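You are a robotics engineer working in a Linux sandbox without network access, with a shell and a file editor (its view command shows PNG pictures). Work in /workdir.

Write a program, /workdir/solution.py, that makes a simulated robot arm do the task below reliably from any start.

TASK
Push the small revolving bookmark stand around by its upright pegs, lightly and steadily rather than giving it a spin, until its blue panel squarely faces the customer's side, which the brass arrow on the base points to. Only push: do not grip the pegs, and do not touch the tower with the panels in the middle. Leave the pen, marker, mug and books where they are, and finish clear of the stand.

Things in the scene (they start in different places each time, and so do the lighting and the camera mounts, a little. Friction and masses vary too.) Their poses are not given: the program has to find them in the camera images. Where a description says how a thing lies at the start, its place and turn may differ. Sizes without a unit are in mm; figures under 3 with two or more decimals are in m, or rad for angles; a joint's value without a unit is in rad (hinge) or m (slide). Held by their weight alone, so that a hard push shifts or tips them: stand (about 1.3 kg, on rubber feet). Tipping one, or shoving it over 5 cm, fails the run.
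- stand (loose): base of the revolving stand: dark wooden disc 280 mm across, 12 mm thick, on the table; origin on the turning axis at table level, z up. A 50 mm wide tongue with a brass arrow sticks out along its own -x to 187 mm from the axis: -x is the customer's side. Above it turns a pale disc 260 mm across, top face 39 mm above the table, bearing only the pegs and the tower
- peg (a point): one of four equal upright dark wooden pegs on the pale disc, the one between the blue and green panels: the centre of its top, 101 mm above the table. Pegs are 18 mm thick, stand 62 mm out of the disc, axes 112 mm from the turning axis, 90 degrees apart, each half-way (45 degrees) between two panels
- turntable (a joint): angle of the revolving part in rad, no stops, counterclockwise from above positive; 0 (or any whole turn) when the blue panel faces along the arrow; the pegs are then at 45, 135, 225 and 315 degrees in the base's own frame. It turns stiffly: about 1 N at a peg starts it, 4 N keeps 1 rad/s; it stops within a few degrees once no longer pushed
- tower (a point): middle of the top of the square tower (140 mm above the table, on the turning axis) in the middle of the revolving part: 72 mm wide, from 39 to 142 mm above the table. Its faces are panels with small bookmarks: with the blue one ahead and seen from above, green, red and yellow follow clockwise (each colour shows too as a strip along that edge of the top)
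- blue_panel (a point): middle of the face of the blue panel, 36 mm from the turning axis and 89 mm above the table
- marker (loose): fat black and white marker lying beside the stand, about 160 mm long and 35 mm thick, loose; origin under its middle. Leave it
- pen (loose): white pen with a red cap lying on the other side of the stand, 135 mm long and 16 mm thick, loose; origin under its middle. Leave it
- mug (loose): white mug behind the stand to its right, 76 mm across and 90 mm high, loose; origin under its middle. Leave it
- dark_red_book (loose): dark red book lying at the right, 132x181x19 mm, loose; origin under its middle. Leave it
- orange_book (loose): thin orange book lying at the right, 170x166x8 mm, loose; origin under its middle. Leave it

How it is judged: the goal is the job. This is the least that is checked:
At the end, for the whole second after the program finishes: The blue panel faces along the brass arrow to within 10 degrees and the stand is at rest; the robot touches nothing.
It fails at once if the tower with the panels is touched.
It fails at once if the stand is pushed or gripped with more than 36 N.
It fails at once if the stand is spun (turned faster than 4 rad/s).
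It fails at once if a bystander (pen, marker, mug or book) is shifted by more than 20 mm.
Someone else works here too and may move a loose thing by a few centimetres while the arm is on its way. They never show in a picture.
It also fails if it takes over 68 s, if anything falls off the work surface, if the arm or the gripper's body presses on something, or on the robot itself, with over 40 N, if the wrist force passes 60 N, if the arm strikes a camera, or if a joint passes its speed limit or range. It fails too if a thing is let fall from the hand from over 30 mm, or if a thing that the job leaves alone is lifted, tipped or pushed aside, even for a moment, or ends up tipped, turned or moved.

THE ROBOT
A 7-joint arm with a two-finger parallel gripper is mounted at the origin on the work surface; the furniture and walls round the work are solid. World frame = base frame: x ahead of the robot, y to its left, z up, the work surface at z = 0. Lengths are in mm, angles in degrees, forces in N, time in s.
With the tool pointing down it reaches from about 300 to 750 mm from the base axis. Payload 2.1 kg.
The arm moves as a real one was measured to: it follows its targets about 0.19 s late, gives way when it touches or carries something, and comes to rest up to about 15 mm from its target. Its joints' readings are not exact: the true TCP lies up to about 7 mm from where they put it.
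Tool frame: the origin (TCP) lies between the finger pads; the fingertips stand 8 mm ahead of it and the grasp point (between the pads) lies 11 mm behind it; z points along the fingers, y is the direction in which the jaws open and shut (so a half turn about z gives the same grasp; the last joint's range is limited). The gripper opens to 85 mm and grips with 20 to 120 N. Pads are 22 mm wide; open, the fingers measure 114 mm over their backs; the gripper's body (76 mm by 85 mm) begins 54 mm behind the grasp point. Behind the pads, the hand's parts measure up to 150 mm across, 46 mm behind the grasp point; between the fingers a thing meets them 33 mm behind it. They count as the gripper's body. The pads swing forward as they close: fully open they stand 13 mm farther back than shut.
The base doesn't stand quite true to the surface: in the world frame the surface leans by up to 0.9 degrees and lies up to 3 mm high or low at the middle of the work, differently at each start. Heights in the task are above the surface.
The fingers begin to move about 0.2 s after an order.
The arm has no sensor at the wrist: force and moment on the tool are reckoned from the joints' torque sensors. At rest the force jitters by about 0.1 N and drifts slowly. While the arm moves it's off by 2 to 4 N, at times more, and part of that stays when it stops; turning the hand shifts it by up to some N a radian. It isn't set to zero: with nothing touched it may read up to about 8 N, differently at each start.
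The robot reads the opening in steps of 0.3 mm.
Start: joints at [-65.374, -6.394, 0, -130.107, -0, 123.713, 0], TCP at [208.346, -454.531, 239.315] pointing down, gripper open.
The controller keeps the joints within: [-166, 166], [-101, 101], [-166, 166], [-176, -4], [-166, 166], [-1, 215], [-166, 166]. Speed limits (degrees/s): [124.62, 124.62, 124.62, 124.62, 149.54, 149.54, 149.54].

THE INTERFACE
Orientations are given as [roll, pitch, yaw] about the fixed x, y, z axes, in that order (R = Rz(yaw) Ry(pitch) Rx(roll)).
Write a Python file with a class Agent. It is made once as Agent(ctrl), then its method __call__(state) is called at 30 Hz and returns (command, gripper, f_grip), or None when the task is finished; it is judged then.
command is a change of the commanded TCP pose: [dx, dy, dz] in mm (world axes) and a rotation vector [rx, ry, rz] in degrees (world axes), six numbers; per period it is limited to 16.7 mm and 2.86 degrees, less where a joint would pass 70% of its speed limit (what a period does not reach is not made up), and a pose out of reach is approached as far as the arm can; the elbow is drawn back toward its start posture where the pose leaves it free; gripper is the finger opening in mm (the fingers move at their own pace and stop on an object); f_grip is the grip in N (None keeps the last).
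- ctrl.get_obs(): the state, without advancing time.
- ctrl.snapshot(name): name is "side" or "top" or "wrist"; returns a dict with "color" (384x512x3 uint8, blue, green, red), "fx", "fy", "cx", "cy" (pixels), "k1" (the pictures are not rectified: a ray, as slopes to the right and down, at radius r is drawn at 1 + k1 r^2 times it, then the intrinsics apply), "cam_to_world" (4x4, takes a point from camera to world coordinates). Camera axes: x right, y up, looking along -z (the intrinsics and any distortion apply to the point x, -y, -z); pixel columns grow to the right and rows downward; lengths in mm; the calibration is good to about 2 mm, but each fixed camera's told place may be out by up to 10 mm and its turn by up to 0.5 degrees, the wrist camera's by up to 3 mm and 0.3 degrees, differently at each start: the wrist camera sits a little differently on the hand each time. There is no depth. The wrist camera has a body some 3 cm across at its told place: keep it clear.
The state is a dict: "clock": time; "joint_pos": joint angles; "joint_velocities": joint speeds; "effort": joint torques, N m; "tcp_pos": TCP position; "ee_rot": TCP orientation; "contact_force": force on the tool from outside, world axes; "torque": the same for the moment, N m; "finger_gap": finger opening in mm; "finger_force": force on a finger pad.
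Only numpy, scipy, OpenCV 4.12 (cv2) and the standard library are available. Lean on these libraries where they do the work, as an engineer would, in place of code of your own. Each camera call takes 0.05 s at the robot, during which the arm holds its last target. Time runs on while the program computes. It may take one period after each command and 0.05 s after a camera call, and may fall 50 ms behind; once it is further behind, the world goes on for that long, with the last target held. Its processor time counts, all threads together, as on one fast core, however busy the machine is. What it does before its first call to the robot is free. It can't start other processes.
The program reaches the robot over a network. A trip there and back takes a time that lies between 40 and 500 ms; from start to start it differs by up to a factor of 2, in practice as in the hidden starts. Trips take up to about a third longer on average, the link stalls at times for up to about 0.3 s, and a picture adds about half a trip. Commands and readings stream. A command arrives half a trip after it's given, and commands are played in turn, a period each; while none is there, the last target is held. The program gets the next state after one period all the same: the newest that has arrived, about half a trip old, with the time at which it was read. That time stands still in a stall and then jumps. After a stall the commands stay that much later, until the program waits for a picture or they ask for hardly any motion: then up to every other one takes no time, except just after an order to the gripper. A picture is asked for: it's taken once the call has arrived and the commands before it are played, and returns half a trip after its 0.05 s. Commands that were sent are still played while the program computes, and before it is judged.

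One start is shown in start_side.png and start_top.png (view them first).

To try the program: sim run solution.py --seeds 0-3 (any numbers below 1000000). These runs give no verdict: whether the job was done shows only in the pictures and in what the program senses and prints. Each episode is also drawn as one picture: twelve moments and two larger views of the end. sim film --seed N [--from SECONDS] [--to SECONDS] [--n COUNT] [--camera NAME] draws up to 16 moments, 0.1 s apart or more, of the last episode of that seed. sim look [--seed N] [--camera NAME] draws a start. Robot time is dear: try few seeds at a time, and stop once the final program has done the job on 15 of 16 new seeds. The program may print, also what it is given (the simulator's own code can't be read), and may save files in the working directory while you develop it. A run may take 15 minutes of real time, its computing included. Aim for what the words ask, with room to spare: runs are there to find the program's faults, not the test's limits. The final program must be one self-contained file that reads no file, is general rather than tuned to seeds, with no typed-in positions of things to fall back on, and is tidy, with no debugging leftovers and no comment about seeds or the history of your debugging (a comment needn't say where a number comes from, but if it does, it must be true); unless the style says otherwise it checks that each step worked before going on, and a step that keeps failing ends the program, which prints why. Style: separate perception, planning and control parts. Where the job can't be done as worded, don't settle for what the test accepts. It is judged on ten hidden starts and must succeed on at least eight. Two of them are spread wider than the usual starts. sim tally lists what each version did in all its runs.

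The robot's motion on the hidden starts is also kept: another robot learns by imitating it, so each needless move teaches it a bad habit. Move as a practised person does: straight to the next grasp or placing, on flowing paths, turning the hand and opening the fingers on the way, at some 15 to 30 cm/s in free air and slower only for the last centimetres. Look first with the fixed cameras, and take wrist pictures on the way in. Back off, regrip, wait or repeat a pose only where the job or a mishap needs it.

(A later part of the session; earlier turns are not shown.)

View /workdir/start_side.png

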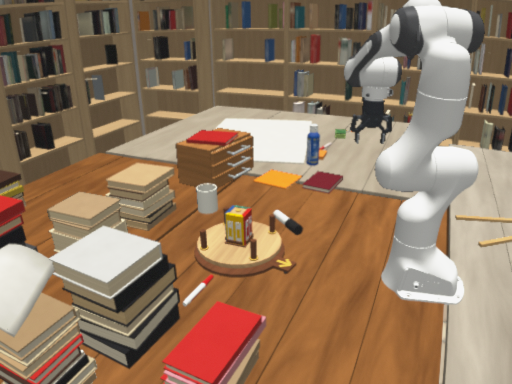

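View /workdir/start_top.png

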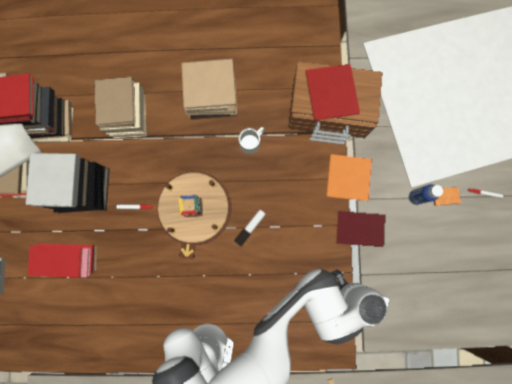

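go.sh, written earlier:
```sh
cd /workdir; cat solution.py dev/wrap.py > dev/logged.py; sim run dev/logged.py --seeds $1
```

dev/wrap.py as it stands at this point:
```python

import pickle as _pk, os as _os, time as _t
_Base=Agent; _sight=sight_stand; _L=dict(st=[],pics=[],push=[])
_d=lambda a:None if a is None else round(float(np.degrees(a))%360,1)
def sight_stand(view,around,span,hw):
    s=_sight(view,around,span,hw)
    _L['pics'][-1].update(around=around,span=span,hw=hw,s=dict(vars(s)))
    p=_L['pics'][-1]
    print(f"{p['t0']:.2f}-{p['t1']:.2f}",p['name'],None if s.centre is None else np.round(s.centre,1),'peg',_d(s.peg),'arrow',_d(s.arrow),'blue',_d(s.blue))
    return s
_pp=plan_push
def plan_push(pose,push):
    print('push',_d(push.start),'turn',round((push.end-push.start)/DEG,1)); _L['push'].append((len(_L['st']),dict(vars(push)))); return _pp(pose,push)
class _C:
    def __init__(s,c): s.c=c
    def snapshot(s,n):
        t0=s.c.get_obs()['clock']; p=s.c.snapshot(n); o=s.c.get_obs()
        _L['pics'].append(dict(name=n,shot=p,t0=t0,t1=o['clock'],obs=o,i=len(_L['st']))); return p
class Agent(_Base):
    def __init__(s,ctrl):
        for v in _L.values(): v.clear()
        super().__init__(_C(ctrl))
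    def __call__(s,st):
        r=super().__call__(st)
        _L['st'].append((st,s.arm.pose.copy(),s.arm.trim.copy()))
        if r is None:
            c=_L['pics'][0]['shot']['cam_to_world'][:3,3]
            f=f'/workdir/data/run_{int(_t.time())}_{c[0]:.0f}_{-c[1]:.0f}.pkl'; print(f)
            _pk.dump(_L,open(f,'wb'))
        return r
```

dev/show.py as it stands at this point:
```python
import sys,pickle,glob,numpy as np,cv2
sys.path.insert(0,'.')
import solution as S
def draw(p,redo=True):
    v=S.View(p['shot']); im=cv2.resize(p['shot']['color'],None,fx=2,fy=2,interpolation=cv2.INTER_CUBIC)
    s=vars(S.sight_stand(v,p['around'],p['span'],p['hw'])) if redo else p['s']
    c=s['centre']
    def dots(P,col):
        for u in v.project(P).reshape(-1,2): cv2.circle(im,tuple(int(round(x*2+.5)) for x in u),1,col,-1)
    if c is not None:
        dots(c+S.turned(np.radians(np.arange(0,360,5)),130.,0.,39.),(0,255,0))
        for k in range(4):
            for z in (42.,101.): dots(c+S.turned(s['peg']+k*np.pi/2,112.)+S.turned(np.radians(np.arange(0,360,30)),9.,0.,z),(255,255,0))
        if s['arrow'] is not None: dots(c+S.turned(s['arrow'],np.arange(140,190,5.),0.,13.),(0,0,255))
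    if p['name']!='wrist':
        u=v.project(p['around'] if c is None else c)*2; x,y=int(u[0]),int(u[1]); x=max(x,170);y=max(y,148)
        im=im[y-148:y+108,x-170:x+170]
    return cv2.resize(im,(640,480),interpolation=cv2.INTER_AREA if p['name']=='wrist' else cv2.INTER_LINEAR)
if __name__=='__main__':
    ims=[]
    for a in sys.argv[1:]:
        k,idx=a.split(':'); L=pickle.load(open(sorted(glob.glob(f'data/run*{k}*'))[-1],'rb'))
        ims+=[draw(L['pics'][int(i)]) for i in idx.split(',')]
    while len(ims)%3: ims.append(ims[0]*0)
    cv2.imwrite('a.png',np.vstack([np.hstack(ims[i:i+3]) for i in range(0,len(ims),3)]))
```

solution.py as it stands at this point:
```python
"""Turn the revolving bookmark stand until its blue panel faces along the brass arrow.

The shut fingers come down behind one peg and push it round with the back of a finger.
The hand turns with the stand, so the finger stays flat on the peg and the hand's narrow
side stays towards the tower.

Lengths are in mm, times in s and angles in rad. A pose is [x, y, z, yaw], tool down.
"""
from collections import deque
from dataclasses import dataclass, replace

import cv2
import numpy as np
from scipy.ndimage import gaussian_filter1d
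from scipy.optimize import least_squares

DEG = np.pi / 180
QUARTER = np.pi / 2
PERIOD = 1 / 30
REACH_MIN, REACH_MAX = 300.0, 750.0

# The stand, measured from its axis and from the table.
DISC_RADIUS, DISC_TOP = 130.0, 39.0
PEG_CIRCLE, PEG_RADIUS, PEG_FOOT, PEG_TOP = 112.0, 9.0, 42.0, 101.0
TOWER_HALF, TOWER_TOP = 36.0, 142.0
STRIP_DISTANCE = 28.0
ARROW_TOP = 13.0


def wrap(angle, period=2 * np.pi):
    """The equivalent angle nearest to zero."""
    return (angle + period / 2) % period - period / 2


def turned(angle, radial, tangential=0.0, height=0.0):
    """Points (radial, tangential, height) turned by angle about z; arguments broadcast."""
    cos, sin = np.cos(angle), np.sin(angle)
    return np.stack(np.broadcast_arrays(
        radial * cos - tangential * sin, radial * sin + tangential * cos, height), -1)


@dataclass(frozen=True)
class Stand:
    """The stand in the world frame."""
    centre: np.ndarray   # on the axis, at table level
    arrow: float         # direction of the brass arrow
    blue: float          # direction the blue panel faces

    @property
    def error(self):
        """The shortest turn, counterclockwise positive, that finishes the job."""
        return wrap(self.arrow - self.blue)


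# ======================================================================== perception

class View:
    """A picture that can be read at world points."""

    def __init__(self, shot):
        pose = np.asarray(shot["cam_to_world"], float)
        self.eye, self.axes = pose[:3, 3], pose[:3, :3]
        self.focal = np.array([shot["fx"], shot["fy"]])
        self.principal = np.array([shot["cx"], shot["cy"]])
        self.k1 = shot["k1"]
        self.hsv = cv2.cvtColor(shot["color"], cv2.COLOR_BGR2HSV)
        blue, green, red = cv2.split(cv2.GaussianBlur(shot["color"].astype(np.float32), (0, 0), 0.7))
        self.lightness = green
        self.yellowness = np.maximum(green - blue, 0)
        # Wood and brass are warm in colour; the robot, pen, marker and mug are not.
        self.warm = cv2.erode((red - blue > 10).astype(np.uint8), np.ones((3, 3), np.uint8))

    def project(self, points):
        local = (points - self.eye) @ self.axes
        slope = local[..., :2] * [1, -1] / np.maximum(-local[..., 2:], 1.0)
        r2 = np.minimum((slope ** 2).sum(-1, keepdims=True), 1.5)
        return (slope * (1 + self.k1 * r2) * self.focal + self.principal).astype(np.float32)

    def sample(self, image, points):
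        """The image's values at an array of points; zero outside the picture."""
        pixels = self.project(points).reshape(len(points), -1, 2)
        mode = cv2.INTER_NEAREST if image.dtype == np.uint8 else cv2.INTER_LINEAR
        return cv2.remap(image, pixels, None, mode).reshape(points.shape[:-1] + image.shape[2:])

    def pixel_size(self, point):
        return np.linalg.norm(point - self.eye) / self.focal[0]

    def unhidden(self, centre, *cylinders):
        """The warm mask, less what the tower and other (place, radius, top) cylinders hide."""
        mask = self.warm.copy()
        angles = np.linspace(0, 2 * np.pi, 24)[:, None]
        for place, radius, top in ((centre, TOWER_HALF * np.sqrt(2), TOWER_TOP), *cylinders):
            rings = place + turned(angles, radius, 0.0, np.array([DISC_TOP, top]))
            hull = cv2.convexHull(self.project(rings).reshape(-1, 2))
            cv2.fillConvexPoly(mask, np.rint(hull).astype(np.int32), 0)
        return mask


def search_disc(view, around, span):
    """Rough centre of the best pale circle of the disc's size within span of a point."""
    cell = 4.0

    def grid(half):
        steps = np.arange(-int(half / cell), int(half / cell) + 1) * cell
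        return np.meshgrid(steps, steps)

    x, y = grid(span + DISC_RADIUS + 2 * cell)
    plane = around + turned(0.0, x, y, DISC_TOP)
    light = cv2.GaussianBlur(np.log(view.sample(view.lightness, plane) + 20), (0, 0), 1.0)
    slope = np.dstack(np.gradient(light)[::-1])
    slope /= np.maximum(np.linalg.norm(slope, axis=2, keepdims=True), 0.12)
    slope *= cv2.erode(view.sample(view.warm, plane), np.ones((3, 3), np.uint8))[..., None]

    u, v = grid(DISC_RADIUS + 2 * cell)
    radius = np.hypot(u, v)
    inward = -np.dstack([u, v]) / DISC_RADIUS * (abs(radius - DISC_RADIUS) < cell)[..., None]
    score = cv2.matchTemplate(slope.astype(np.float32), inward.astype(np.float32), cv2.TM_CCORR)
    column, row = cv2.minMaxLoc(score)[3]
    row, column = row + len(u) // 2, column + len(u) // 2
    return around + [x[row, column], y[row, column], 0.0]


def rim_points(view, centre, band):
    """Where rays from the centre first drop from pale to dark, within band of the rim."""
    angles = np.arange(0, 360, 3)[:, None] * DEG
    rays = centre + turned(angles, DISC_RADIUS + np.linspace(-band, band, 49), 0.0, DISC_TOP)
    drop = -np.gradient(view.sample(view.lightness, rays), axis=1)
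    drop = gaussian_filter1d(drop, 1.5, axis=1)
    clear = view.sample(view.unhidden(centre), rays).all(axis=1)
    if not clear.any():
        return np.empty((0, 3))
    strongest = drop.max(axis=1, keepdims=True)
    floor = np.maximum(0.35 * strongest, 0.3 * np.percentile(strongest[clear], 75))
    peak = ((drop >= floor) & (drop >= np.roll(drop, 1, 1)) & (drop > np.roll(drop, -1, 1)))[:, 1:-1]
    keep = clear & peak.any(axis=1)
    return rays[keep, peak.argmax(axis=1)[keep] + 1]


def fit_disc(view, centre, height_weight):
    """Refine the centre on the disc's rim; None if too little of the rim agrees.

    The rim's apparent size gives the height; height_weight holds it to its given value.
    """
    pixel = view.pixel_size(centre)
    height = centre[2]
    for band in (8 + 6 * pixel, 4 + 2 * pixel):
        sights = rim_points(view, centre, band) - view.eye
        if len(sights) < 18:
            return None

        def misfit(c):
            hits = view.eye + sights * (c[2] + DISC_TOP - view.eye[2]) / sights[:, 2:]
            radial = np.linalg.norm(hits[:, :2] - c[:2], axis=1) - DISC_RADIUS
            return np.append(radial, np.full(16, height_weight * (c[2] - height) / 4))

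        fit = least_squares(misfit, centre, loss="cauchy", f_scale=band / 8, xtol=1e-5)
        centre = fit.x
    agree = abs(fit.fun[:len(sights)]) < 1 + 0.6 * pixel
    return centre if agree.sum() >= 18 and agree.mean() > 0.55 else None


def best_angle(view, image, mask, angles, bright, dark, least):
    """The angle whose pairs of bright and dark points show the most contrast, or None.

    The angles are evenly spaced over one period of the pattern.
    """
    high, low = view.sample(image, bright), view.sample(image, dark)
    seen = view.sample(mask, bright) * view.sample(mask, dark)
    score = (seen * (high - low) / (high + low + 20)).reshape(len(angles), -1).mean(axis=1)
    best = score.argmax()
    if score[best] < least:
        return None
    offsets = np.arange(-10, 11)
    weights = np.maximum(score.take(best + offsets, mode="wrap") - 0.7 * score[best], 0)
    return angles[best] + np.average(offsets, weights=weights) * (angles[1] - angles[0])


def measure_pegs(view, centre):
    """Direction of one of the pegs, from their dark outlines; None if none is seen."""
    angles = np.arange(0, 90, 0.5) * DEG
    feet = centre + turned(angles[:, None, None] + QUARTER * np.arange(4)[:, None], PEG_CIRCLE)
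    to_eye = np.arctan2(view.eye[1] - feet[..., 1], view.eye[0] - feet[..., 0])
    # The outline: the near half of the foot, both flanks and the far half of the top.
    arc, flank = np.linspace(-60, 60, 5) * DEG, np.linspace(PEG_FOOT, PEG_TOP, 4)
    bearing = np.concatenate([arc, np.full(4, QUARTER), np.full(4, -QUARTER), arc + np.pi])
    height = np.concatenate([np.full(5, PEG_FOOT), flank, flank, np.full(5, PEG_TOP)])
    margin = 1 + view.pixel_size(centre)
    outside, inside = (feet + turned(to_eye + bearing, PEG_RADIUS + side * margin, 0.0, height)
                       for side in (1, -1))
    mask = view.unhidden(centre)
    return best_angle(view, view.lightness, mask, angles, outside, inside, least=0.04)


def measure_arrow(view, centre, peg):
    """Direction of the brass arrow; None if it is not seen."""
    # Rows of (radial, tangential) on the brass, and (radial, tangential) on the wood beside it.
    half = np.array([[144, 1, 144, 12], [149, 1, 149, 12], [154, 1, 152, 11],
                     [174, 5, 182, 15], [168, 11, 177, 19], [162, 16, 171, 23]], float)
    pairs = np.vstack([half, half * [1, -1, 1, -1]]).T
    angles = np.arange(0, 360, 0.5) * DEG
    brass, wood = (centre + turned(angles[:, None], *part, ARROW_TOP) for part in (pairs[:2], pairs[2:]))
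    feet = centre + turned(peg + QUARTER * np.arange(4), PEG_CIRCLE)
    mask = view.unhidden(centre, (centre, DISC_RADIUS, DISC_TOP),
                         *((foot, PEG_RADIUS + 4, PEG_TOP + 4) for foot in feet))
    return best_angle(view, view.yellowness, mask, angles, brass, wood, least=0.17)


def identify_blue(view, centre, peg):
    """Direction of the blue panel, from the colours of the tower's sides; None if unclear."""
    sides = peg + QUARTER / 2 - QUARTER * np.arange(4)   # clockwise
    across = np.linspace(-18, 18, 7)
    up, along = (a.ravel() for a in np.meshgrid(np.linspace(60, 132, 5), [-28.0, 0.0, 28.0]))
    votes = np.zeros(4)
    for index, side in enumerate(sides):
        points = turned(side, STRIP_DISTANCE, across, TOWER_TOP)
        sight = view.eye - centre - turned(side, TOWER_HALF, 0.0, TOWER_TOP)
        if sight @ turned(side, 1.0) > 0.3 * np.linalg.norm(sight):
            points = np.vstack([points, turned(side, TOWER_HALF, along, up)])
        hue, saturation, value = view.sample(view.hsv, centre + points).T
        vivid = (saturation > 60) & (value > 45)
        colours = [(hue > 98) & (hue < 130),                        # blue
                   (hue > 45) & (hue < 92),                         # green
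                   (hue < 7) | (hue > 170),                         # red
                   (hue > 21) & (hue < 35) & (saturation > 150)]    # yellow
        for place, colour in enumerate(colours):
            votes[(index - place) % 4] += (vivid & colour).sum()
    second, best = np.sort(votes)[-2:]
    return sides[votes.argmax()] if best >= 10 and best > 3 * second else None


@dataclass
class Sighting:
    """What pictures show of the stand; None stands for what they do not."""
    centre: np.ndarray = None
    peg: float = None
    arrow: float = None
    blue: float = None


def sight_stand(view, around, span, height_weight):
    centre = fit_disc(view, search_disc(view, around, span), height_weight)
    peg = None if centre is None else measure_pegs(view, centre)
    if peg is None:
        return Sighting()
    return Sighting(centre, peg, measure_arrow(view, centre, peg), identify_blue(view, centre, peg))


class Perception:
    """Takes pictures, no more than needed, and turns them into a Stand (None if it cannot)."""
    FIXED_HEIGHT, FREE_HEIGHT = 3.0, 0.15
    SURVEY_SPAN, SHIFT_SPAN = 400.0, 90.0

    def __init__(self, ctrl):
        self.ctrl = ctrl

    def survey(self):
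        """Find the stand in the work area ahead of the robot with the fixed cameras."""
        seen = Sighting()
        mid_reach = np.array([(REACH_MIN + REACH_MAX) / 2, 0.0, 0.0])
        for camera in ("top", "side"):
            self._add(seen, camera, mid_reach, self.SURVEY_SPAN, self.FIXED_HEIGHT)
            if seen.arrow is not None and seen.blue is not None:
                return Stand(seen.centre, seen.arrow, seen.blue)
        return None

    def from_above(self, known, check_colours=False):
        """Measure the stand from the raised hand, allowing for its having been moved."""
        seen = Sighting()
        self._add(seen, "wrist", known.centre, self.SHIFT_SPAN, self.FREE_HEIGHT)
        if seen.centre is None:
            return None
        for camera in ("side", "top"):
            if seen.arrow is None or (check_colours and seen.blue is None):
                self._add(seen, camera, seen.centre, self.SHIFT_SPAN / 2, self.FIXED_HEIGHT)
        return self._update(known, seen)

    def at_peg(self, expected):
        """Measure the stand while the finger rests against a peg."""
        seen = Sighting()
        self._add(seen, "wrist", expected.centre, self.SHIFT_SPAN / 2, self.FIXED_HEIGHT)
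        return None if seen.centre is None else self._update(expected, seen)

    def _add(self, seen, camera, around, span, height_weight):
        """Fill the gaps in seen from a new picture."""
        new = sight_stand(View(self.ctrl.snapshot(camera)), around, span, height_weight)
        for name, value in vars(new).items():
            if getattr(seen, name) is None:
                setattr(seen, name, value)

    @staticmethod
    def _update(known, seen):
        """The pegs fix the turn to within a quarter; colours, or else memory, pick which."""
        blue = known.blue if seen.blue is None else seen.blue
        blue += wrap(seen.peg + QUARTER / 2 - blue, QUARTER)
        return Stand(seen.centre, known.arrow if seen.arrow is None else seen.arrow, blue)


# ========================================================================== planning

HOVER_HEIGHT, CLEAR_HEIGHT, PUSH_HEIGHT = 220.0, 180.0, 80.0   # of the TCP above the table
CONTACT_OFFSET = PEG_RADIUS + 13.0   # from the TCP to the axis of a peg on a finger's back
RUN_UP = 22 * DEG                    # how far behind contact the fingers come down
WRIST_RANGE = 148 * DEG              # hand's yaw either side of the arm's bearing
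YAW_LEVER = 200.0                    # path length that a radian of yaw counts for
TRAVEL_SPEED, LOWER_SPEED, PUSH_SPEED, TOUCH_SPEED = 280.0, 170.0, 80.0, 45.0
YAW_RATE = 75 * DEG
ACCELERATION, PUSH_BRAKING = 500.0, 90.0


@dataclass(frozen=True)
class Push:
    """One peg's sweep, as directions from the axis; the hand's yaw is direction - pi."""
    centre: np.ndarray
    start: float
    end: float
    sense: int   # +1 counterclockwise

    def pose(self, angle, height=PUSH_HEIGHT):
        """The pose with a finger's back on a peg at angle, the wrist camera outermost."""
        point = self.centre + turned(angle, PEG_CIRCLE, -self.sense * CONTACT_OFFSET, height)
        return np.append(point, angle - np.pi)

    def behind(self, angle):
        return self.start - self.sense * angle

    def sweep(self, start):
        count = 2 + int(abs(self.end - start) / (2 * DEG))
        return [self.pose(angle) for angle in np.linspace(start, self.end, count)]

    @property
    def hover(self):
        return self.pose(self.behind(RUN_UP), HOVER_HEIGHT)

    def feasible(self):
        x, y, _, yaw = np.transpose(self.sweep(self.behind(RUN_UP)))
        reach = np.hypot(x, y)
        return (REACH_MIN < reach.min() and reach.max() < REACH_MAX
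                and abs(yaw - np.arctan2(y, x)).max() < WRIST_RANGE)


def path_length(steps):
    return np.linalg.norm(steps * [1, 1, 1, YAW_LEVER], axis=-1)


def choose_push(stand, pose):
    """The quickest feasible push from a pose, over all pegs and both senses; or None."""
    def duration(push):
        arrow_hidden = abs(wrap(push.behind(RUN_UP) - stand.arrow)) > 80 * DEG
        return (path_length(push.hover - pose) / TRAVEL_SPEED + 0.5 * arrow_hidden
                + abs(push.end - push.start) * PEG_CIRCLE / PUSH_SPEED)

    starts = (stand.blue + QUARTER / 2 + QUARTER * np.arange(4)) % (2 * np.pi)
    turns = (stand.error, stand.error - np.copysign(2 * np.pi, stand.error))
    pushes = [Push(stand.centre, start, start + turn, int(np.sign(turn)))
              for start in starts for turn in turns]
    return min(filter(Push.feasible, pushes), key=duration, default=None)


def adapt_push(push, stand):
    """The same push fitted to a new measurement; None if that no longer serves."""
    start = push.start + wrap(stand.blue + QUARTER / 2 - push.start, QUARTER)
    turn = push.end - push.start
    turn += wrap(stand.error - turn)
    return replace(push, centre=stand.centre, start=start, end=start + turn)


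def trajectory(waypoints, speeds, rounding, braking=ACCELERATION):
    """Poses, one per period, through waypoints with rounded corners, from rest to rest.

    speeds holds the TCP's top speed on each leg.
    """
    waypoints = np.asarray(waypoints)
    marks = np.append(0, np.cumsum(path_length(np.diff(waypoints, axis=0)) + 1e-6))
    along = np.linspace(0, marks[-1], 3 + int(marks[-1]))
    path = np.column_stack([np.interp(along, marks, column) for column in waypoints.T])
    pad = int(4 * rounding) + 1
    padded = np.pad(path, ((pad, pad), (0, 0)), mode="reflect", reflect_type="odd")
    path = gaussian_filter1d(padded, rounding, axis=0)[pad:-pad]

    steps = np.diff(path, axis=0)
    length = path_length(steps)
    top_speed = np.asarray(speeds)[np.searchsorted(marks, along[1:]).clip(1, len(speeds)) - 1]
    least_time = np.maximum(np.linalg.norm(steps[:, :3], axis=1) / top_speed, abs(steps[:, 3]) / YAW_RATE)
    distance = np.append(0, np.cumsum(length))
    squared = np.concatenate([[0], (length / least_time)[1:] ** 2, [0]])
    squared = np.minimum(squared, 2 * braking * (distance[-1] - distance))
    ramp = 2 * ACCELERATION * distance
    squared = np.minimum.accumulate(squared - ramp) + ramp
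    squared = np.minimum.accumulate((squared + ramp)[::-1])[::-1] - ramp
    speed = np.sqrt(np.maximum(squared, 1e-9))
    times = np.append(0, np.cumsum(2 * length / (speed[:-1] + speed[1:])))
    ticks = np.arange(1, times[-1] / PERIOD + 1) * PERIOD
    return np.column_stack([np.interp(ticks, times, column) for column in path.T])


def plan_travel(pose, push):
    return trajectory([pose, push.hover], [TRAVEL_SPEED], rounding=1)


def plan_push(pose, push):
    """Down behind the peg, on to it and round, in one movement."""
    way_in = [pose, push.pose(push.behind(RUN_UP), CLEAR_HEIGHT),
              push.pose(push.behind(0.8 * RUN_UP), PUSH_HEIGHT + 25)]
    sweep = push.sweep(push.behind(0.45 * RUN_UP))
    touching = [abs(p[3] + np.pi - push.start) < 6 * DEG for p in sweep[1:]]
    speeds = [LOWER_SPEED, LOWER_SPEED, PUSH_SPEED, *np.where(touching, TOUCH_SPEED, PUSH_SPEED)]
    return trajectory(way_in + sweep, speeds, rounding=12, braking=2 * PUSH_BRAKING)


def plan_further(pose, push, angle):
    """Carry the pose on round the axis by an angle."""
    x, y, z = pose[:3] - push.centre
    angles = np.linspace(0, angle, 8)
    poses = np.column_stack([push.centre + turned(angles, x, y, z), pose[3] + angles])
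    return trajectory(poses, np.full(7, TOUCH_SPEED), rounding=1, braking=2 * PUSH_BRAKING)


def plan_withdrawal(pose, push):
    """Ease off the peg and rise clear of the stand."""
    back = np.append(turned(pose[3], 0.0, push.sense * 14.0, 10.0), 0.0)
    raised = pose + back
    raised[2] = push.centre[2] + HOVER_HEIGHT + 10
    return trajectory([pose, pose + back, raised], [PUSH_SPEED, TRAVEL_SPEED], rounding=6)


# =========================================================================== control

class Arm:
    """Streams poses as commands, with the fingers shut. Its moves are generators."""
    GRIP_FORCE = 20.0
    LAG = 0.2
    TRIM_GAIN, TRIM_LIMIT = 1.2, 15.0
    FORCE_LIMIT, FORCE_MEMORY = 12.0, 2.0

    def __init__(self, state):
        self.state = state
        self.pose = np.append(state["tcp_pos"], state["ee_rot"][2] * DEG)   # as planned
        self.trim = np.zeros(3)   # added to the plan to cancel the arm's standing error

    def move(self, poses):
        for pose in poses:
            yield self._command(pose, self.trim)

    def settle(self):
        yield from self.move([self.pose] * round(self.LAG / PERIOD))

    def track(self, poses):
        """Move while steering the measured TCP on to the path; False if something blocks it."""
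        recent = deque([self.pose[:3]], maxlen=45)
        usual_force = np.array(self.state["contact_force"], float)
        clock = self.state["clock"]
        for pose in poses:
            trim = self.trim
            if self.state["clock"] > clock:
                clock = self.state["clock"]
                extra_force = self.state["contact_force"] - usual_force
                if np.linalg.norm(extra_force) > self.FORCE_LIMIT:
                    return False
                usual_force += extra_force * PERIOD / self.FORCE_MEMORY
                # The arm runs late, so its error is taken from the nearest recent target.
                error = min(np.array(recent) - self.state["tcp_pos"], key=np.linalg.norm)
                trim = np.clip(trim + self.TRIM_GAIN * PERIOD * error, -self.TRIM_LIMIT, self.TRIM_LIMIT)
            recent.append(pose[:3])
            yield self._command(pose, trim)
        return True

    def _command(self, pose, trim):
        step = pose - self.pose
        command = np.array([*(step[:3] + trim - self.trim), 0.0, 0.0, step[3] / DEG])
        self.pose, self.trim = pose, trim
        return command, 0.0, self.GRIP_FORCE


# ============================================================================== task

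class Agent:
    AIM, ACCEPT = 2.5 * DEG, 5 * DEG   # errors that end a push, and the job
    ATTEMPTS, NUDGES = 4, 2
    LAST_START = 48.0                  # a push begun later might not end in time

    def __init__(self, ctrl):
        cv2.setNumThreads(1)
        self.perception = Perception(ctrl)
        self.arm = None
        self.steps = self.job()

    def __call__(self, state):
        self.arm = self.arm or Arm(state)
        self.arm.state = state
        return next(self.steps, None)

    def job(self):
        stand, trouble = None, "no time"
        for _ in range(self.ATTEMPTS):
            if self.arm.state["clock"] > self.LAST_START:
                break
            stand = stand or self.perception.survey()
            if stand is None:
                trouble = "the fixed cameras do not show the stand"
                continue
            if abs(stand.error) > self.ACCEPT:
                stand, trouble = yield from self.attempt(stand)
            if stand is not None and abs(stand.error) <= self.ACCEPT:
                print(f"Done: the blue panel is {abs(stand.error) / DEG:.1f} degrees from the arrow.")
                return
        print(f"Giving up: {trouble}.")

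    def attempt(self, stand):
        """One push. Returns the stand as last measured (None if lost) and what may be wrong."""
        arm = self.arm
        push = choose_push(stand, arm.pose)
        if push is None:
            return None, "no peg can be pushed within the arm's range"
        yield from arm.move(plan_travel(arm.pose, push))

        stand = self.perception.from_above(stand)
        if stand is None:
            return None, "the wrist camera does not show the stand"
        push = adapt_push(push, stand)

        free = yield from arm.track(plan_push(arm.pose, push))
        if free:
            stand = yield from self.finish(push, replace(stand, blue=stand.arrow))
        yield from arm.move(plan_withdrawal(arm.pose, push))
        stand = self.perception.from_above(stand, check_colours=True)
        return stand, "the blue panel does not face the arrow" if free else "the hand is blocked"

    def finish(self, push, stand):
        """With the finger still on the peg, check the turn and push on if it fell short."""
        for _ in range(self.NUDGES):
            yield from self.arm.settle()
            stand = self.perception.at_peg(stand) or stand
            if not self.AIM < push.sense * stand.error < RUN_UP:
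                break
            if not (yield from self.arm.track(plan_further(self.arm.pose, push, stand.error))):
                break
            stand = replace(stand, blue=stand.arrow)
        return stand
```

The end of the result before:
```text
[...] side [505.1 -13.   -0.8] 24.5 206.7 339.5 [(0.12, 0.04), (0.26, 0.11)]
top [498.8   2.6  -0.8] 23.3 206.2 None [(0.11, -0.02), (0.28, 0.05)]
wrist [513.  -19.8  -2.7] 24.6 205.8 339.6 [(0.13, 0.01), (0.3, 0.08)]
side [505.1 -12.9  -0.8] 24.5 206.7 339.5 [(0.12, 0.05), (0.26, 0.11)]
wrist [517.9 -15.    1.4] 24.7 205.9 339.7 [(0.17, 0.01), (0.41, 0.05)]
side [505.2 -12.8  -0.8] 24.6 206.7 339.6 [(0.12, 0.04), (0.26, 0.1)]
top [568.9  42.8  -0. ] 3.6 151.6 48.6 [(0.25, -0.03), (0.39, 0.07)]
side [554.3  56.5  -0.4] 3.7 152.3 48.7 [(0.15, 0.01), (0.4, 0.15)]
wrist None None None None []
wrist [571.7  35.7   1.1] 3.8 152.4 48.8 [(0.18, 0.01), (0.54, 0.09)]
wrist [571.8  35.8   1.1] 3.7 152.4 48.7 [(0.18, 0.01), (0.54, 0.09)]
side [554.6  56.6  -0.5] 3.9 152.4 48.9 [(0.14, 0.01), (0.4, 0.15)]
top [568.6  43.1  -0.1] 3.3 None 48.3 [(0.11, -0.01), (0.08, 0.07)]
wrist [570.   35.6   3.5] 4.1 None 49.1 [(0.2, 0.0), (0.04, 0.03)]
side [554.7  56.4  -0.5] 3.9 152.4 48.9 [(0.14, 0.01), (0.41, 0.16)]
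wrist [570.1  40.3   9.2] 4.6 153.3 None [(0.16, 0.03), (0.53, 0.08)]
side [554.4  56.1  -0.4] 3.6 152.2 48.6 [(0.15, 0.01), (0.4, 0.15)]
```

```bash
cd /workdir; python3 dev/show.py 411_169:5,14,10
```

View /workdir/a.png

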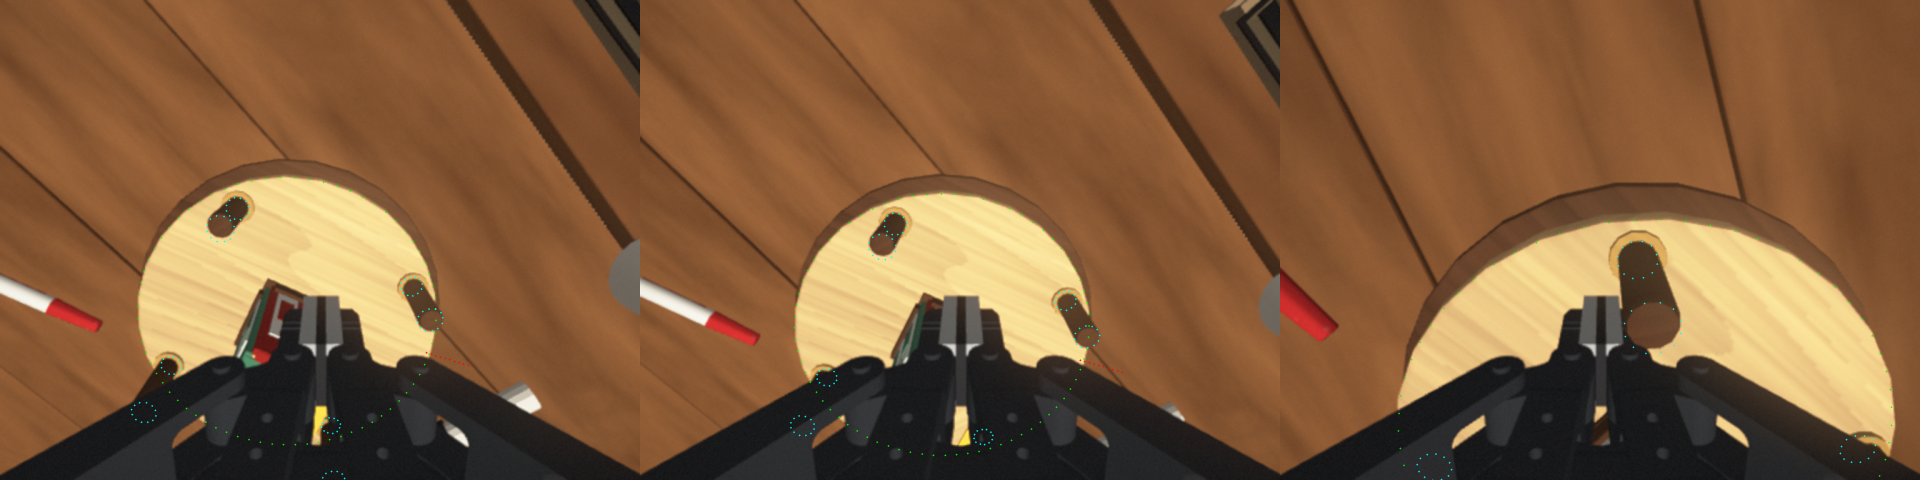

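```bash
cd /workdir; python3 - <<'E'
s=open('solution.py').read()
def rep(a,b):
    global s
    assert s.count(a)==1,(s.count(a),a)
    s=s.replace(a,b)
def between(a,b,new):
    global s
    i=s.index(a); j=s.index(b,i) if b else len(s)
    s=s[:i]+new+s[j:]
between("def best_angle(","def measure_pegs",'''def contrast(view, image, mask, bright, dark):
    """How much brighter each bright point is than its dark partner; zero where masked."""
    high, low = view.sample(image, bright), view.sample(image, dark)
    return view.sample(mask, bright) * view.sample(mask, dark) * (high - low) / (high + low + 20)


def peak_angle(angles, score, least):
    """Middle of the highest peak of a periodic score; None if it is lower than least."""
    best = score.argmax()
    if score[best] < least:
        return None
    offsets = np.arange(-10, 11)
    weights = np.maximum(score.take(best + offsets, mode="wrap") - 0.7 * score[best], 0)
    return angles[best] + np.average(offsets, weights=weights) * (angles[1] - angles[0])


''')
rep('''    mask = view.unhidden(centre)
    return best_angle(view, view.lightness, mask, angles, outside, inside, least=0.04)
''','''    outline = contrast(view, view.lightness, view.unhidden(centre), outside, inside)
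    return peak_angle(angles, outline.mean(axis=(1, 2)), least=0.04)
''')
rep('''    return best_angle(view, view.yellowness, mask, angles, brass, wood, least=0.17)
''','''    # Both flanks must stand out, which no mere edge does.
    flanks = contrast(view, view.yellowness, mask, brass, wood).reshape(len(angles), 2, -1)
    return peak_angle(angles, flanks.mean(axis=2).min(axis=1), least=0.17)
''')
between("@dataclass\nclass Sighting","# =================================================",'''@dataclass
class Sighting:
    """What pictures have shown of the stand; None stands for what they have not."""
    centre: np.ndarray = None
    peg: float = None
    arrow: float = None
    blue: float = None

    def add(self, view, around, span, height_weight):
        """Fill the gaps from a view. The cameras agree on directions but not on places."""
        centre = fit_disc(view, search_disc(view, around, span), height_weight)
        if centre is None:
            return
        if self.peg is None:
            self.peg = measure_pegs(view, centre)
            if self.peg is None:
                return
            self.centre = centre
        if self.arrow is None:
            self.arrow = measure_arrow(view, centre, self.peg)
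        if self.blue is None:
            self.blue = identify_blue(view, centre, self.peg)

    def update(self, known):
        """The pegs fix the turn to within a quarter; the colours, or else memory, pick which."""
        blue = known.blue if self.blue is None else self.blue
        blue += wrap(self.peg + QUARTER / 2 - blue, QUARTER)
        return Stand(self.centre, known.arrow if self.arrow is None else self.arrow, blue)


class Perception:
    """Takes pictures, no more than needed, and turns them into a Stand (None if it cannot)."""
    FIXED_HEIGHT, FREE_HEIGHT = 3.0, 0.15
    SURVEY_SPAN, SHIFT_SPAN, CAMERA_SPAN = 400.0, 90.0, 45.0

    def __init__(self, ctrl):
        self.ctrl = ctrl

    def view(self, camera):
        return View(self.ctrl.snapshot(camera))

    def survey(self):
        """Find the stand in the work area ahead of the robot with the fixed cameras."""
        seen = Sighting()
        mid_reach = np.array([(REACH_MIN + REACH_MAX) / 2, 0.0, 0.0])
        for camera in ("top", "side"):
            seen.add(self.view(camera), mid_reach, self.SURVEY_SPAN, self.FIXED_HEIGHT)
            if seen.arrow is not None and seen.blue is not None:
                return Stand(seen.centre, seen.arrow, seen.blue)
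        return None

    def from_above(self, known, check_colours=False):
        """Measure the stand from the raised hand, allowing for its having been moved."""
        seen = Sighting()
        seen.add(self.view("wrist"), known.centre, self.SHIFT_SPAN, self.FREE_HEIGHT)
        if seen.centre is None:
            return None
        for camera in ("side", "top"):
            if seen.arrow is None or (check_colours and seen.blue is None):
                seen.add(self.view(camera), seen.centre, self.CAMERA_SPAN, self.FIXED_HEIGHT)
        return seen.update(known)

    def close_up(self, known):
        """Measure the stand from the lowered hand, which sees one peg and part of the rim."""
        seen = Sighting()
        seen.add(self.view("wrist"), known.centre, self.SHIFT_SPAN, self.FIXED_HEIGHT)
        return None if seen.centre is None else seen.update(known)


''')
between("HOVER_HEIGHT, CLEAR","# =========================================================================== control",'''# Stations on the way in, as (angle behind contact with the peg, TCP height above the table).
HOVER = 24 * DEG, 210.0       # first wrist picture
OVER_TOWER = 23 * DEG, 178.0  # sideways corrections are over by here
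CLOSE = 19 * DEG, 126.0       # second wrist picture
OVER_PEGS = 17 * DEG, 116.0   # and the second ones by here
RUN_IN = 9 * DEG, 82.0
PUSH_HEIGHT, LEAVE_HEIGHT = RUN_IN[1], 230.0

FINGER_CIRCLE = PEG_CIRCLE + 2.5     # the trailing arm cuts the curve by the difference
CONTACT_OFFSET = PEG_RADIUS + 13.5   # from the TCP to the axis of a peg on a finger's back
STOP_SHORT = 6 * DEG                 # left of the sweep, to be finished from a picture
WRIST_RANGE = 148 * DEG              # hand's yaw either side of the arm's bearing
ARROW_IN_VIEW = 80 * DEG             # of the hovering hand, either side
YAW_LEVER = 200.0                    # path length that a radian of yaw counts for
TRAVEL_SPEED, LOWER_SPEED, PUSH_SPEED, TOUCH_SPEED = 280.0, 180.0, 75.0, 45.0
YAW_RATE = 75 * DEG
ACCELERATION, PUSH_BRAKING = 600.0, 250.0


@dataclass(frozen=True)
class Push:
    """One peg's sweep, as directions from the axis; the hand's yaw is direction - pi."""
    centre: np.ndarray
    start: float
    end: float
    sense: int   # +1 counterclockwise

    def pose(self, angle, height=PUSH_HEIGHT):
        """The pose with a finger's back on a peg at angle, the wrist camera outermost."""
        point = self.centre + turned(angle, FINGER_CIRCLE, -self.sense * CONTACT_OFFSET, height)
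        return np.append(point, angle - np.pi)

    def station(self, behind, height):
        return self.pose(self.start - self.sense * behind, height)

    def arc(self, behind, short):
        """Poses from an angle behind the start to an angle short of the end."""
        first, last = self.start - self.sense * behind, self.end - self.sense * short
        return np.array([self.pose(a) for a in np.linspace(first, last, 2 + int(abs(last - first) / DEG))])

    def progress(self, poses):
        """How far the peg has been carried at each pose; negative before contact."""
        return self.sense * (poses[:, 3] + np.pi - self.start)

    def feasible(self):
        x, y, _, yaw = self.arc(HOVER[0], 0.0).T
        reach = np.hypot(x, y)
        return (REACH_MIN < reach.min() and reach.max() < REACH_MAX
                and abs(yaw - np.arctan2(y, x)).max() < WRIST_RANGE)

    def adapted(self, stand):
        """The same push fitted to a new measurement."""
        start = self.start + wrap(stand.blue + QUARTER / 2 - self.start, QUARTER)
        turn = self.end - self.start
        turn += wrap(stand.error - turn)
        return replace(self, centre=stand.centre, start=start, end=start + turn)


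def path_length(steps):
    return np.linalg.norm(steps * [1, 1, 1, YAW_LEVER], axis=-1)


def choose_push(stand, pose):
    """The quickest feasible push from a pose, over all pegs and both senses; or None."""
    def duration(push):
        hover = push.station(*HOVER)
        extra_picture = 0.5 * (abs(wrap(hover[3] + np.pi - stand.arrow)) > ARROW_IN_VIEW)
        return (path_length(hover - pose) / TRAVEL_SPEED + extra_picture
                + abs(push.end - push.start) * PEG_CIRCLE / PUSH_SPEED)

    starts = (stand.blue + QUARTER / 2 + QUARTER * np.arange(4)) % (2 * np.pi)
    turns = (stand.error, stand.error - np.copysign(2 * np.pi, stand.error))
    pushes = [Push(stand.centre, start, start + turn, int(np.sign(turn)))
              for start in starts for turn in turns]
    return min(filter(Push.feasible, pushes), key=duration, default=None)


'''+s[s.index("def trajectory("):s.index("def plan_travel")]+'''def plan_travel(pose, push):
    return trajectory([pose, push.station(*HOVER)], [TRAVEL_SPEED], rounding=1)


def plan_lowering(pose, push):
    waypoints = [pose, push.station(*OVER_TOWER), push.station(*CLOSE)]
    return trajectory(waypoints, [LOWER_SPEED, LOWER_SPEED], rounding=10)


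def plan_push(pose, push):
    """One movement down behind the peg, on to it and round, split where contact begins."""
    arc = push.arc(RUN_IN[0], STOP_SHORT)
    arc_speeds = np.where(abs(push.progress(arc[1:])) < 4 * DEG, TOUCH_SPEED, PUSH_SPEED)
    poses = trajectory([pose, push.station(*OVER_PEGS), *arc], [LOWER_SPEED, LOWER_SPEED, *arc_speeds],
                       rounding=8, braking=PUSH_BRAKING)
    free = np.flatnonzero(push.progress(poses) < 0)
    return np.split(poses, [free.max(initial=0)])


def plan_further(pose, push, angle):
    """Carry the pose on round the axis by an angle."""
    angles = np.linspace(0, angle, 8)
    poses = np.column_stack([push.centre + turned(angles, *(pose[:3] - push.centre)), pose[3] + angles])
    return trajectory(poses, np.full(7, TOUCH_SPEED), rounding=1, braking=PUSH_BRAKING)


def plan_withdrawal(pose, push):
    """Ease off the peg and rise clear of the stand."""
    eased = pose + np.append(turned(pose[3], 0.0, push.sense * 16.0, 10.0), 0.0)
    raised = np.array([*eased[:2], push.centre[2] + LEAVE_HEIGHT, pose[3]])
    return trajectory([pose, eased, raised], [PUSH_SPEED, TRAVEL_SPEED], rounding=6)


''')
between("class Arm:","# ============================================================================== task",'''class Arm:
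    """Streams poses as commands, with the fingers shut. Its moves are generators."""
    GRIP_FORCE = 20.0
    LAG = 0.2
    TRIM_GAIN, TRIM_LIMIT = 1.5, 15.0
    FORCE_LIMIT, FORCE_MEMORY = 12.0, 2.0

    def __init__(self, state):
        self.state = state
        self.pose = np.append(state["tcp_pos"], state["ee_rot"][2] * DEG)   # as planned
        self.trim = np.zeros(3)   # added to the plan to cancel the arm's standing error
        self.recent = deque([self.pose[:3]], maxlen=30)
        self.usual_force = np.array(state["contact_force"], float)

    def move(self, poses, steer=False, guard=False):
        """Follow the poses, one per period.

        steer brings the measured TCP on to the path, which suits free air only: in contact it
        would fight the peg. guard raises Setback on a sudden large force.
        """
        clock = self.state["clock"]
        for pose in poses:
            trim = self.trim
            extra_force = self.state["contact_force"] - self.usual_force
            if guard and np.linalg.norm(extra_force) > self.FORCE_LIMIT:
                raise Setback("the hand met something that does not give way")
            self.usual_force += extra_force * PERIOD / self.FORCE_MEMORY
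            if steer and self.state["clock"] > clock:
                clock = self.state["clock"]
                # The arm runs late, so its error is taken from the nearest recent target.
                error = min(np.array(self.recent) - self.state["tcp_pos"], key=np.linalg.norm)
                trim = np.clip(trim + self.TRIM_GAIN * PERIOD * error, -self.TRIM_LIMIT, self.TRIM_LIMIT)
            step = pose - self.pose
            command = np.array([*(step[:3] + trim - self.trim), 0.0, 0.0, step[3] / DEG])
            self.pose, self.trim = pose, trim
            self.recent.append(pose[:3])
            yield command, 0.0, self.GRIP_FORCE

    def settle(self):
        yield from self.move([self.pose] * round(self.LAG / PERIOD))


''')
rep('''@dataclass(frozen=True)
class Stand:''','''class Setback(Exception):
    """A step did not work; the message says why."""


@dataclass(frozen=True)
class Stand:''')
between("class Agent:",None,'''class Agent:
    AIM, ACCEPT = 1.5 * DEG, 5 * DEG   # errors that end a push, and the job
    SURE_NUDGE = 12 * DEG              # a finishing push shorter than this needs no second look
    ATTEMPTS, NUDGES = 4, 3
    LAST_START = 45.0                  # an attempt begun later might not end in time

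    def __init__(self, ctrl):
        cv2.setNumThreads(1)
        self.perception = Perception(ctrl)
        self.arm = None
        self.steps = self.job()

    def __call__(self, state):
        self.arm = self.arm or Arm(state)
        self.arm.state = state
        return next(self.steps, None)

    def job(self):
        stand = None
        for _ in range(self.ATTEMPTS):
            try:
                stand = stand or self.perception.survey()
                if abs(stand.error) > self.ACCEPT:
                    stand = yield from self.attempt(stand)
                if abs(stand.error) <= self.ACCEPT:
                    print(f"Done: the blue panel is {abs(stand.error) / DEG:.1f} degrees from the arrow.")
                    return
                trouble = f"the blue panel is {abs(stand.error) / DEG:.0f} degrees from the arrow"
            except Setback as setback:
                stand, trouble = None, setback
            print(f"Setback: {trouble}.")
            if self.arm.state["clock"] > self.LAST_START:
                break
        print(f"Giving up: {trouble}.")

    def attempt(self, stand):
        """One visit to the stand, ending with the hand raised. Returns the stand as left."""
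        arm, perception = self.arm, self.perception
        push = choose_push(stand, arm.pose)
        yield from arm.move(plan_travel(arm.pose, push))
        stand = perception.from_above(stand)
        push = push.adapted(stand)
        try:
            yield from arm.move(plan_lowering(arm.pose, push), steer=True, guard=True)
            stand = perception.close_up(stand)
            push = push.adapted(stand)
            approach, sweep = plan_push(arm.pose, push)
            yield from arm.move(approach, steer=True, guard=True)
            yield from arm.move(sweep, guard=True)
            stand = yield from self.finish(push, replace(stand, blue=stand.arrow))
        except Setback as setback:
            print(f"Setback: {setback}.")
        yield from arm.move(plan_withdrawal(arm.pose, push))
        return perception.from_above(stand, check_colours=True)

    def finish(self, push, stand):
        """With the finger still on the peg, measure what is left of the turn and push it."""
        yield from self.arm.settle()
        for _ in range(self.NUDGES):
            stand = self.perception.close_up(stand)
            left = push.sense * stand.error
            if left < self.AIM:
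                break
            yield from self.arm.move(plan_further(self.arm.pose, push, stand.error), guard=True)
            yield from self.arm.settle()
            stand = replace(stand, blue=stand.arrow)
            if left < self.SURE_NUDGE:
                break
        return stand
''')
rep('''turns them into a Stand (None if it cannot)."""''','''turns them into a Stand or a Setback."""''')
rep('''seen.arrow, seen.blue)
        return None
''','''seen.arrow, seen.blue)
        raise Setback("the fixed cameras do not show the stand, its arrow and its colours")
''')
between('''        seen = Sighting()
        seen.add(self.view("wrist"), known.centre, self.SHIFT_SPAN, self.FREE''','''        for camera in ("side"''','''        seen = self.wrist_sighting(known, self.FREE_HEIGHT)
''')
between('''        seen = Sighting()
        seen.add(self.view("wrist"), known.centre, self.SHIFT_SPAN, self.FIXED''','''# =======''','''        return self.wrist_sighting(known, self.FIXED_HEIGHT).update(known)

    def wrist_sighting(self, known, height_weight):
        seen = Sighting()
        seen.add(self.view("wrist"), known.centre, self.SHIFT_SPAN, height_weight)
        if seen.centre is None:
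            raise Setback("the wrist camera does not show the stand")
        return seen


''')
rep('''both senses; or None."""''','''both senses."""''')
rep('''    return min(filter(Push.feasible, pushes), key=duration, default=None)
''','''    pushes = [push for push in pushes if push.feasible()]
    if not pushes:
        raise Setback("no peg can be pushed within the arm's range")
    return min(pushes, key=duration)
''')
open('solution.py','w').write(s)

w=open('dev/wrap.py').read()
i=w.index("def sight_stand"); j=w.index("_pp=")
w=w[:i]+'''_add=Sighting.add
def _add2(s,view,around,span,hw):
    p=_L['pics'][-1]; p.update(around=around,span=span,hw=hw,before=dict(vars(s)))
    _add(s,view,around,span,hw); p['s']=dict(vars(s)); ex=''
    if p['name']=='wrist' and s.centre is not None and p['obs']['tcp_pos'][2]<105:
        o=p['obs']; P=s.centre+turned(s.peg+np.arange(4)*np.pi/2,112.,0.,101.)-o['tcp_pos']
        ex='peg in tool '+str(np.round(min(P@_R.from_euler('xyz',o['ee_rot'],degrees=True).as_matrix(),key=np.linalg.norm),1))
    print(f"{p['t0']:.2f}-{p['t1']:.2f}",p['name'],None if s.centre is None else np.round(s.centre,1),'peg',_d(s.peg),'arrow',_d(s.arrow),'blue',_d(s.blue),ex)
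Sighting.add=_add2
from scipy.spatial.transform import Rotation as _R
np.set_printoptions(suppress=True)
'''+w[j:]
w=w.replace(" _sight=sight_stand;","").replace("'turn',","'end%90',round(push.end/DEG%90,1),'turn',")
open('dev/wrap.py','w').write(w)
for f in ('dev/off.py','dev/show.py'):
    t=open(f).read()
    t=t.replace("import solution as S\n","import solution as S\ndef _ss(v,*a):\n    s=S.Sighting(); s.add(v,*a); return s\nS.sight_stand=_ss\n")
    if 'off' in f:
        i=t.index("sc=[]"); j=t.index("for f in")
        t=t[:i]+'''sc=[]; pa=S.peak_angle
def b2(angles,s,least):
    r=np.roll(s,-s.argmax()); sc.append((round(float(r[0]),2),round(float(r[30:-30].max()),2))); return pa(angles,s,least)
S.peak_angle=b2
'''+t[j:]
    open(f,'w').write(t)
E
python3 dev/off.py 0 | cut -c1-110
```

```bash
cd /workdir; sh dev/go.sh 1-4
```

```text
data/run_1799217109_377_196.pkl
  0 top 239 [ 464.7 -138.2   -0.2] 46.0 156.5 1.0 [(0.25, -0.04), (0.37, 0.02)] 
  1 wrist 219 [ 464.  -150.3   -1. ] 46.2 156.8 None [(0.18, 0.03), (0.54, 0.03)] 
  2 wrist 76 [ 454.7 -143.7   -1. ] 20.0 None None [(0.09, 0.01), (0.04, 0.02)] [  5.7  22.7 -17.4]
  3 wrist 223 [ 454.4 -147.2   -3.7] 19.7 None None [(0.23, 0.0), (0.03, 0.02)] 
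  4 side 224 [ 461.7 -121.8   -4.4] 21.6 159.0 156.6 [(0.06, 0.05), (0.29, 0.05)] 
data/run_1799217109_397_174.pkl
  0 top 239 [568.9  42.8  -0. ] 3.6 151.6 48.6 [(0.25, -0.03), (0.38, 0.05)] 
  1 wrist 219 [572.7  36.6   6.4] 4.2 152.4 None [(0.18, 0.02), (0.54, 0.08)] 
  2 wrist 85 [564.4  42.3   6.4] 16.4 None None [(0.09, 0.0), (0.04, 0.02)] [  3.3  22.1 -16.4]
  3 wrist 230 [566.5  39.4   3.9] 16.3 None None [(0.24, 0.0), (0.02, 0.02)] 
  4 side 231 [551.8  60.9   3.3] 15.9 152.2 150.9 [(0.12, 0.03), (0.37, 0.07)] 
  5 top 231 [568.6  41.9   3.7] 15.5 None None [(0.08, -0.01), (0.05, 0.02)] 
data/run_1799217142_411_169.pkl
  0 top 239 [500.1   2.6  -0.6] 24.5 205.3 339.5 [(0.29, -0.04), (0.32, 0.02)] 
  1 wrist 218 [516.5 -16.   -1.3] 24.3 205.7 None [(0.17, 0.02), (0.42, 0.02)] 
  2 wrist 80 [511.1 -14.3  -0.9] 68.5 None None [(0.08, 0.01), (0.04, 0.02)] [ -5.6 -20.5 -14.4]
  3 wrist 226 [512.4 -17.1   0.6] 67.9 None None [(0.18, 0.0), (0.04, 0.01)] 
  4 side 226 [504.9 -11.1   0.6] 67.6 207.3 202.6 [(0.2, -0.01), (0.22, 0.03)] 
  5 wrist 218 [510.9 -16.7  -0.9] 68.2 None None [(0.19, 0.03), (0.03, 0.02)] 
  6 wrist 83 [515.9 -13.8  -0.6] 78.5 206.9 None [(0.09, 0.02), (0.49, 0.02)] [  2.5  25.3 -11.4]
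  7 wrist 231 [517.1 -18.    1.9] 78.3 206.0 None [(0.19, 0.02), (0.47, 0.02)] 
  8 side 232 [504.1  -8.8   1.7] 78.1 207.4 303.1 [(0.19, 0.01), (0.23, 0.03)] 
  9 wrist 228 [517.4 -18.1  -0.8] 78.3 205.8 None [(0.19, 0.03), (0.42, 0.02)] 
  10 wrist 76 [511.3 -13.9  -0.5] 74.7 None None [(0.09, 0.01), (0.04, 0.02)] [-11.6 -14.  -18.4]
  11 wrist 76 [513.  -10.7  -0. ] 69.6 None None [(0.1, 0.0), (0.03, 0.02)] [-10.9 -14.1 -18.9]
  12 wrist 226 [515.1 -10.6   0.7] 69.4 None None [(0.17, -0.0), (0.02, 0.02)] 
  13 side 226 [507.9  -5.2   0.3] 68.9 207.3 203.9 [(0.2, 0.0), (0.23, 0.03)] 
  14 wrist 218 [513.9 -10.3  -0.7] 69.4 None None [(0.17, 0.03), (0.03, 0.02)] 
  15 wrist 83 [518.7  -7.2  -0.3] 82.1 206.8 None [(0.09, 0.02), (0.49, 0.03)] [  3.8  25.3 -11.7]
  16 wrist 230 [520.1 -11.6   1.7] 81.9 206.1 None [(0.2, 0.01), (0.47, 0.02)] 
  17 side 231 [506.9  -3.2   1.5] 81.6 207.3 306.6 [(0.19, 0.02), (0.23, 0.03)] 
top [500.1   2.6  -0.6] 24.5 205.3 339.5 [(0.29, -0.04), (0.32, 0.02)]
side [504.8 -12.   -0.2] 24.6 207.5 339.6 [(0.12, 0.04), (0.22, 0.03)]
wrist None None None None []
wrist [516.  -20.1  -2.1] 24.7 205.7 339.7 [(0.2, -0.0), (0.41, 0.02)]
wrist [516.2 -20.1  -2. ] 24.7 205.6 339.7 [(0.2, -0.0), (0.41, 0.02)]
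side [505.1 -13.   -0.8] 24.5 207.4 339.5 [(0.12, 0.04), (0.22, 0.03)]
top [498.8   2.6  -0.8] 23.3 206.5 None [(0.11, -0.02), (0.27, 0.03)]
wrist [513.  -19.8  -2.7] 24.6 205.7 339.6 [(0.13, 0.01), (0.29, 0.03)]
side [505.1 -12.9  -0.8] 24.5 207.5 339.5 [(0.12, 0.05), (0.22, 0.03)]
wrist [517.9 -15.    1.4] 24.7 205.9 339.7 [(0.17, 0.01), (0.41, 0.02)]
side [505.2 -12.8  -0.8] 24.6 207.5 339.6 [(0.12, 0.04), (0.22, 0.03)]
top [568.9  42.8  -0. ] 3.6 151.6 48.6 [(0.25, -0.03), (0.38, 0.05)]
side [554.3  56.5  -0.4] 3.7 152.3 48.7 [(0.15, 0.01), (0.37, 0.07)]
wrist None None None None []
wrist [571.7  35.7   1.1] 3.8 152.4 48.8 [(0.18, 0.01), (0.54, 0.03)]
wrist [571.8  35.8   1.1] 3.7 152.4 48.7 [(0.18, 0.01), (0.54, 0.03)]
side [554.6  56.6  -0.5] 3.9 152.5 48.9 [(0.14, 0.01), (0.37, 0.07)]
top [568.6  43.1  -0.1] 3.3 None 48.3 [(0.11, -0.01), (0.05, 0.05)]
wrist [570.   35.6   3.5] 4.1 None 49.1 [(0.2, 0.0), (0.03, 0.02)]
side [554.7  56.4  -0.5] 3.9 152.4 48.9 [(0.14, 0.01), (0.38, 0.07)]
wrist [570.1  40.3   9.2] 4.6 153.4 None [(0.16, 0.03), (0.53, 0.02)]
side [554.4  56.1  -0.4] 3.6 152.2 48.6 [(0.15, 0.01), (0.37, 0.07)]
```

```text
seed 1: ran (12.79 s, 0.09 s of it while the program computed)
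  peaks (forces smoothed over 0.04 s; joint_speed as a share of its limit): {'wrist_N': 3.48, 'joint_speed': 0.32}
  printed:
    0.00-0.18 top [500.1   2.6  -0.6] peg 24.5 arrow 205.3 blue 339.5 
    2.44-2.72 wrist [516.3 -15.5  -1.2] peg 24.3 arrow 205.7 blue None 
    3.55-3.82 wrist [515.6 -12.9  -1.2] peg 23.7 arrow 205.9 blue None 
    push 203.7 end%90 70.9 turn -132.9
    8.69-8.96 wrist [511.8 -14.6  -0.9] peg 77.5 arrow None blue None peg in tool [  2.  -21.1 -19.9]
    10.89-11.17 wrist [512.5 -17.    0.8] peg 69.6 arrow None blue None 
    11.17-11.43 side [512.5 -17.    0.8] peg 69.6 arrow 207.3 blue 204.6 
    Done: the blue panel is 2.7 degrees from the arrow.
    /workdir/data/run_1799217657_411_169.pkl
seed 2: ran (13.28 s, 0.12 s of it while the program computed)
  peaks (forces smoothed over 0.04 s; joint_speed as a share of its limit): {'wrist_N': 3.48, 'joint_speed': 0.32}
  printed:
    0.00-0.18 top [ 464.7 -138.2   -0.2] peg 46.0 arrow 156.5 blue 1.0 
    2.53-2.81 wrist [ 464.  -150.2   -1. ] peg 46.3 arrow 156.8 blue None 
    3.61-3.88 wrist [ 464.3 -148.3   -1.1] peg 46.9 arrow 156.7 blue None 
    push 136.9 end%90 21.7 turn 154.9
    9.34-9.60 wrist [ 457.5 -141.4   -1.2] peg 17.9 arrow None blue None peg in tool [  7.4  22.4 -19.5]
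    11.40-11.66 wrist [ 457.  -145.    -3.7] peg 21.5 arrow None blue None 
    11.66-11.92 side [ 457.  -145.    -3.7] peg 21.5 arrow 158.7 blue 156.5 
    Done: the blue panel is 2.2 degrees from the arrow.
    /workdir/data/run_1799217658_377_196.pkl
seed 3: ran (11.23 s, 0.17 s of it while the program computed)
  peaks (forces smoothed over 0.04 s; joint_speed as a share of its limit): {'wrist_N': 3.63, 'joint_speed': 0.3}
  printed:
    0.00-0.22 top [ 512.2 -164.9   -0.4] peg 40.2 arrow 184.7 blue 265.2 
    2.17-2.48 wrist [ 518.3 -163.6   -2.1] peg 39.8 arrow 185.0 blue None 
    3.27-3.58 wrist [ 519.1 -160.5   -2.1] peg 39.9 arrow 185.1 blue None 
    push 129.9 end%90 50.1 turn -79.9
    7.01-7.32 wrist [ 517.3 -160.8   -1.9] peg 55.0 arrow None blue None peg in tool [  1.8 -24.4 -18.9]
    9.18-9.50 wrist [ 518.  -163.7    0.5] peg 49.5 arrow None blue None 
    9.50-9.79 side [ 518.  -163.7    0.5] peg 49.5 arrow 184.0 blue 184.5 
    Done: the blue panel is 0.6 degrees from the arrow.
    /workdir/data/run_1799217655_373_186.pkl
seed 4: ran (13.77 s, 0.12 s of it while the program computed)
  peaks (forces smoothed over 0.04 s; joint_speed as a share of its limit): {'wrist_N': 3.37, 'joint_speed': 0.32}
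  printed:
    0.00-0.14 top [569.8  38.9  -0.7] peg 46.6 arrow 155.4 blue 1.6 
    3.23-3.42 wrist [585.   29.9   0.6] peg 47.9 arrow 156.3 blue None 
    4.22-4.59 wrist [584.   31.5   0.6] peg 47.6 arrow 156.4 blue None 
    push 137.6 end%90 21.4 turn 153.7
    10.03-10.21 wrist [579.6  33.3   0.6] peg 17.0 arrow None blue None peg in tool [  1.2  22.6 -20.1]
    12.05-12.24 wrist [581.   30.   -2.9] peg 21.3 arrow None blue None 
    12.24-12.43 side [581.   30.   -2.9] peg 21.3 arrow 157.1 blue 156.3 
    Done: the blue panel is 0.9 degrees from the arrow.
    /workdir/data/run_1799217661_408_167.pkl
seed 1 drawn, picture: /workdir/pics/film_9_1.png
seed 2 drawn, picture: /workdir/pics/film_9_2.png
seed 3 drawn, picture: /workdir/pics/film_9_3.png
seed 4 drawn, picture: /workdir/pics/film_9_4.png
4 run
```

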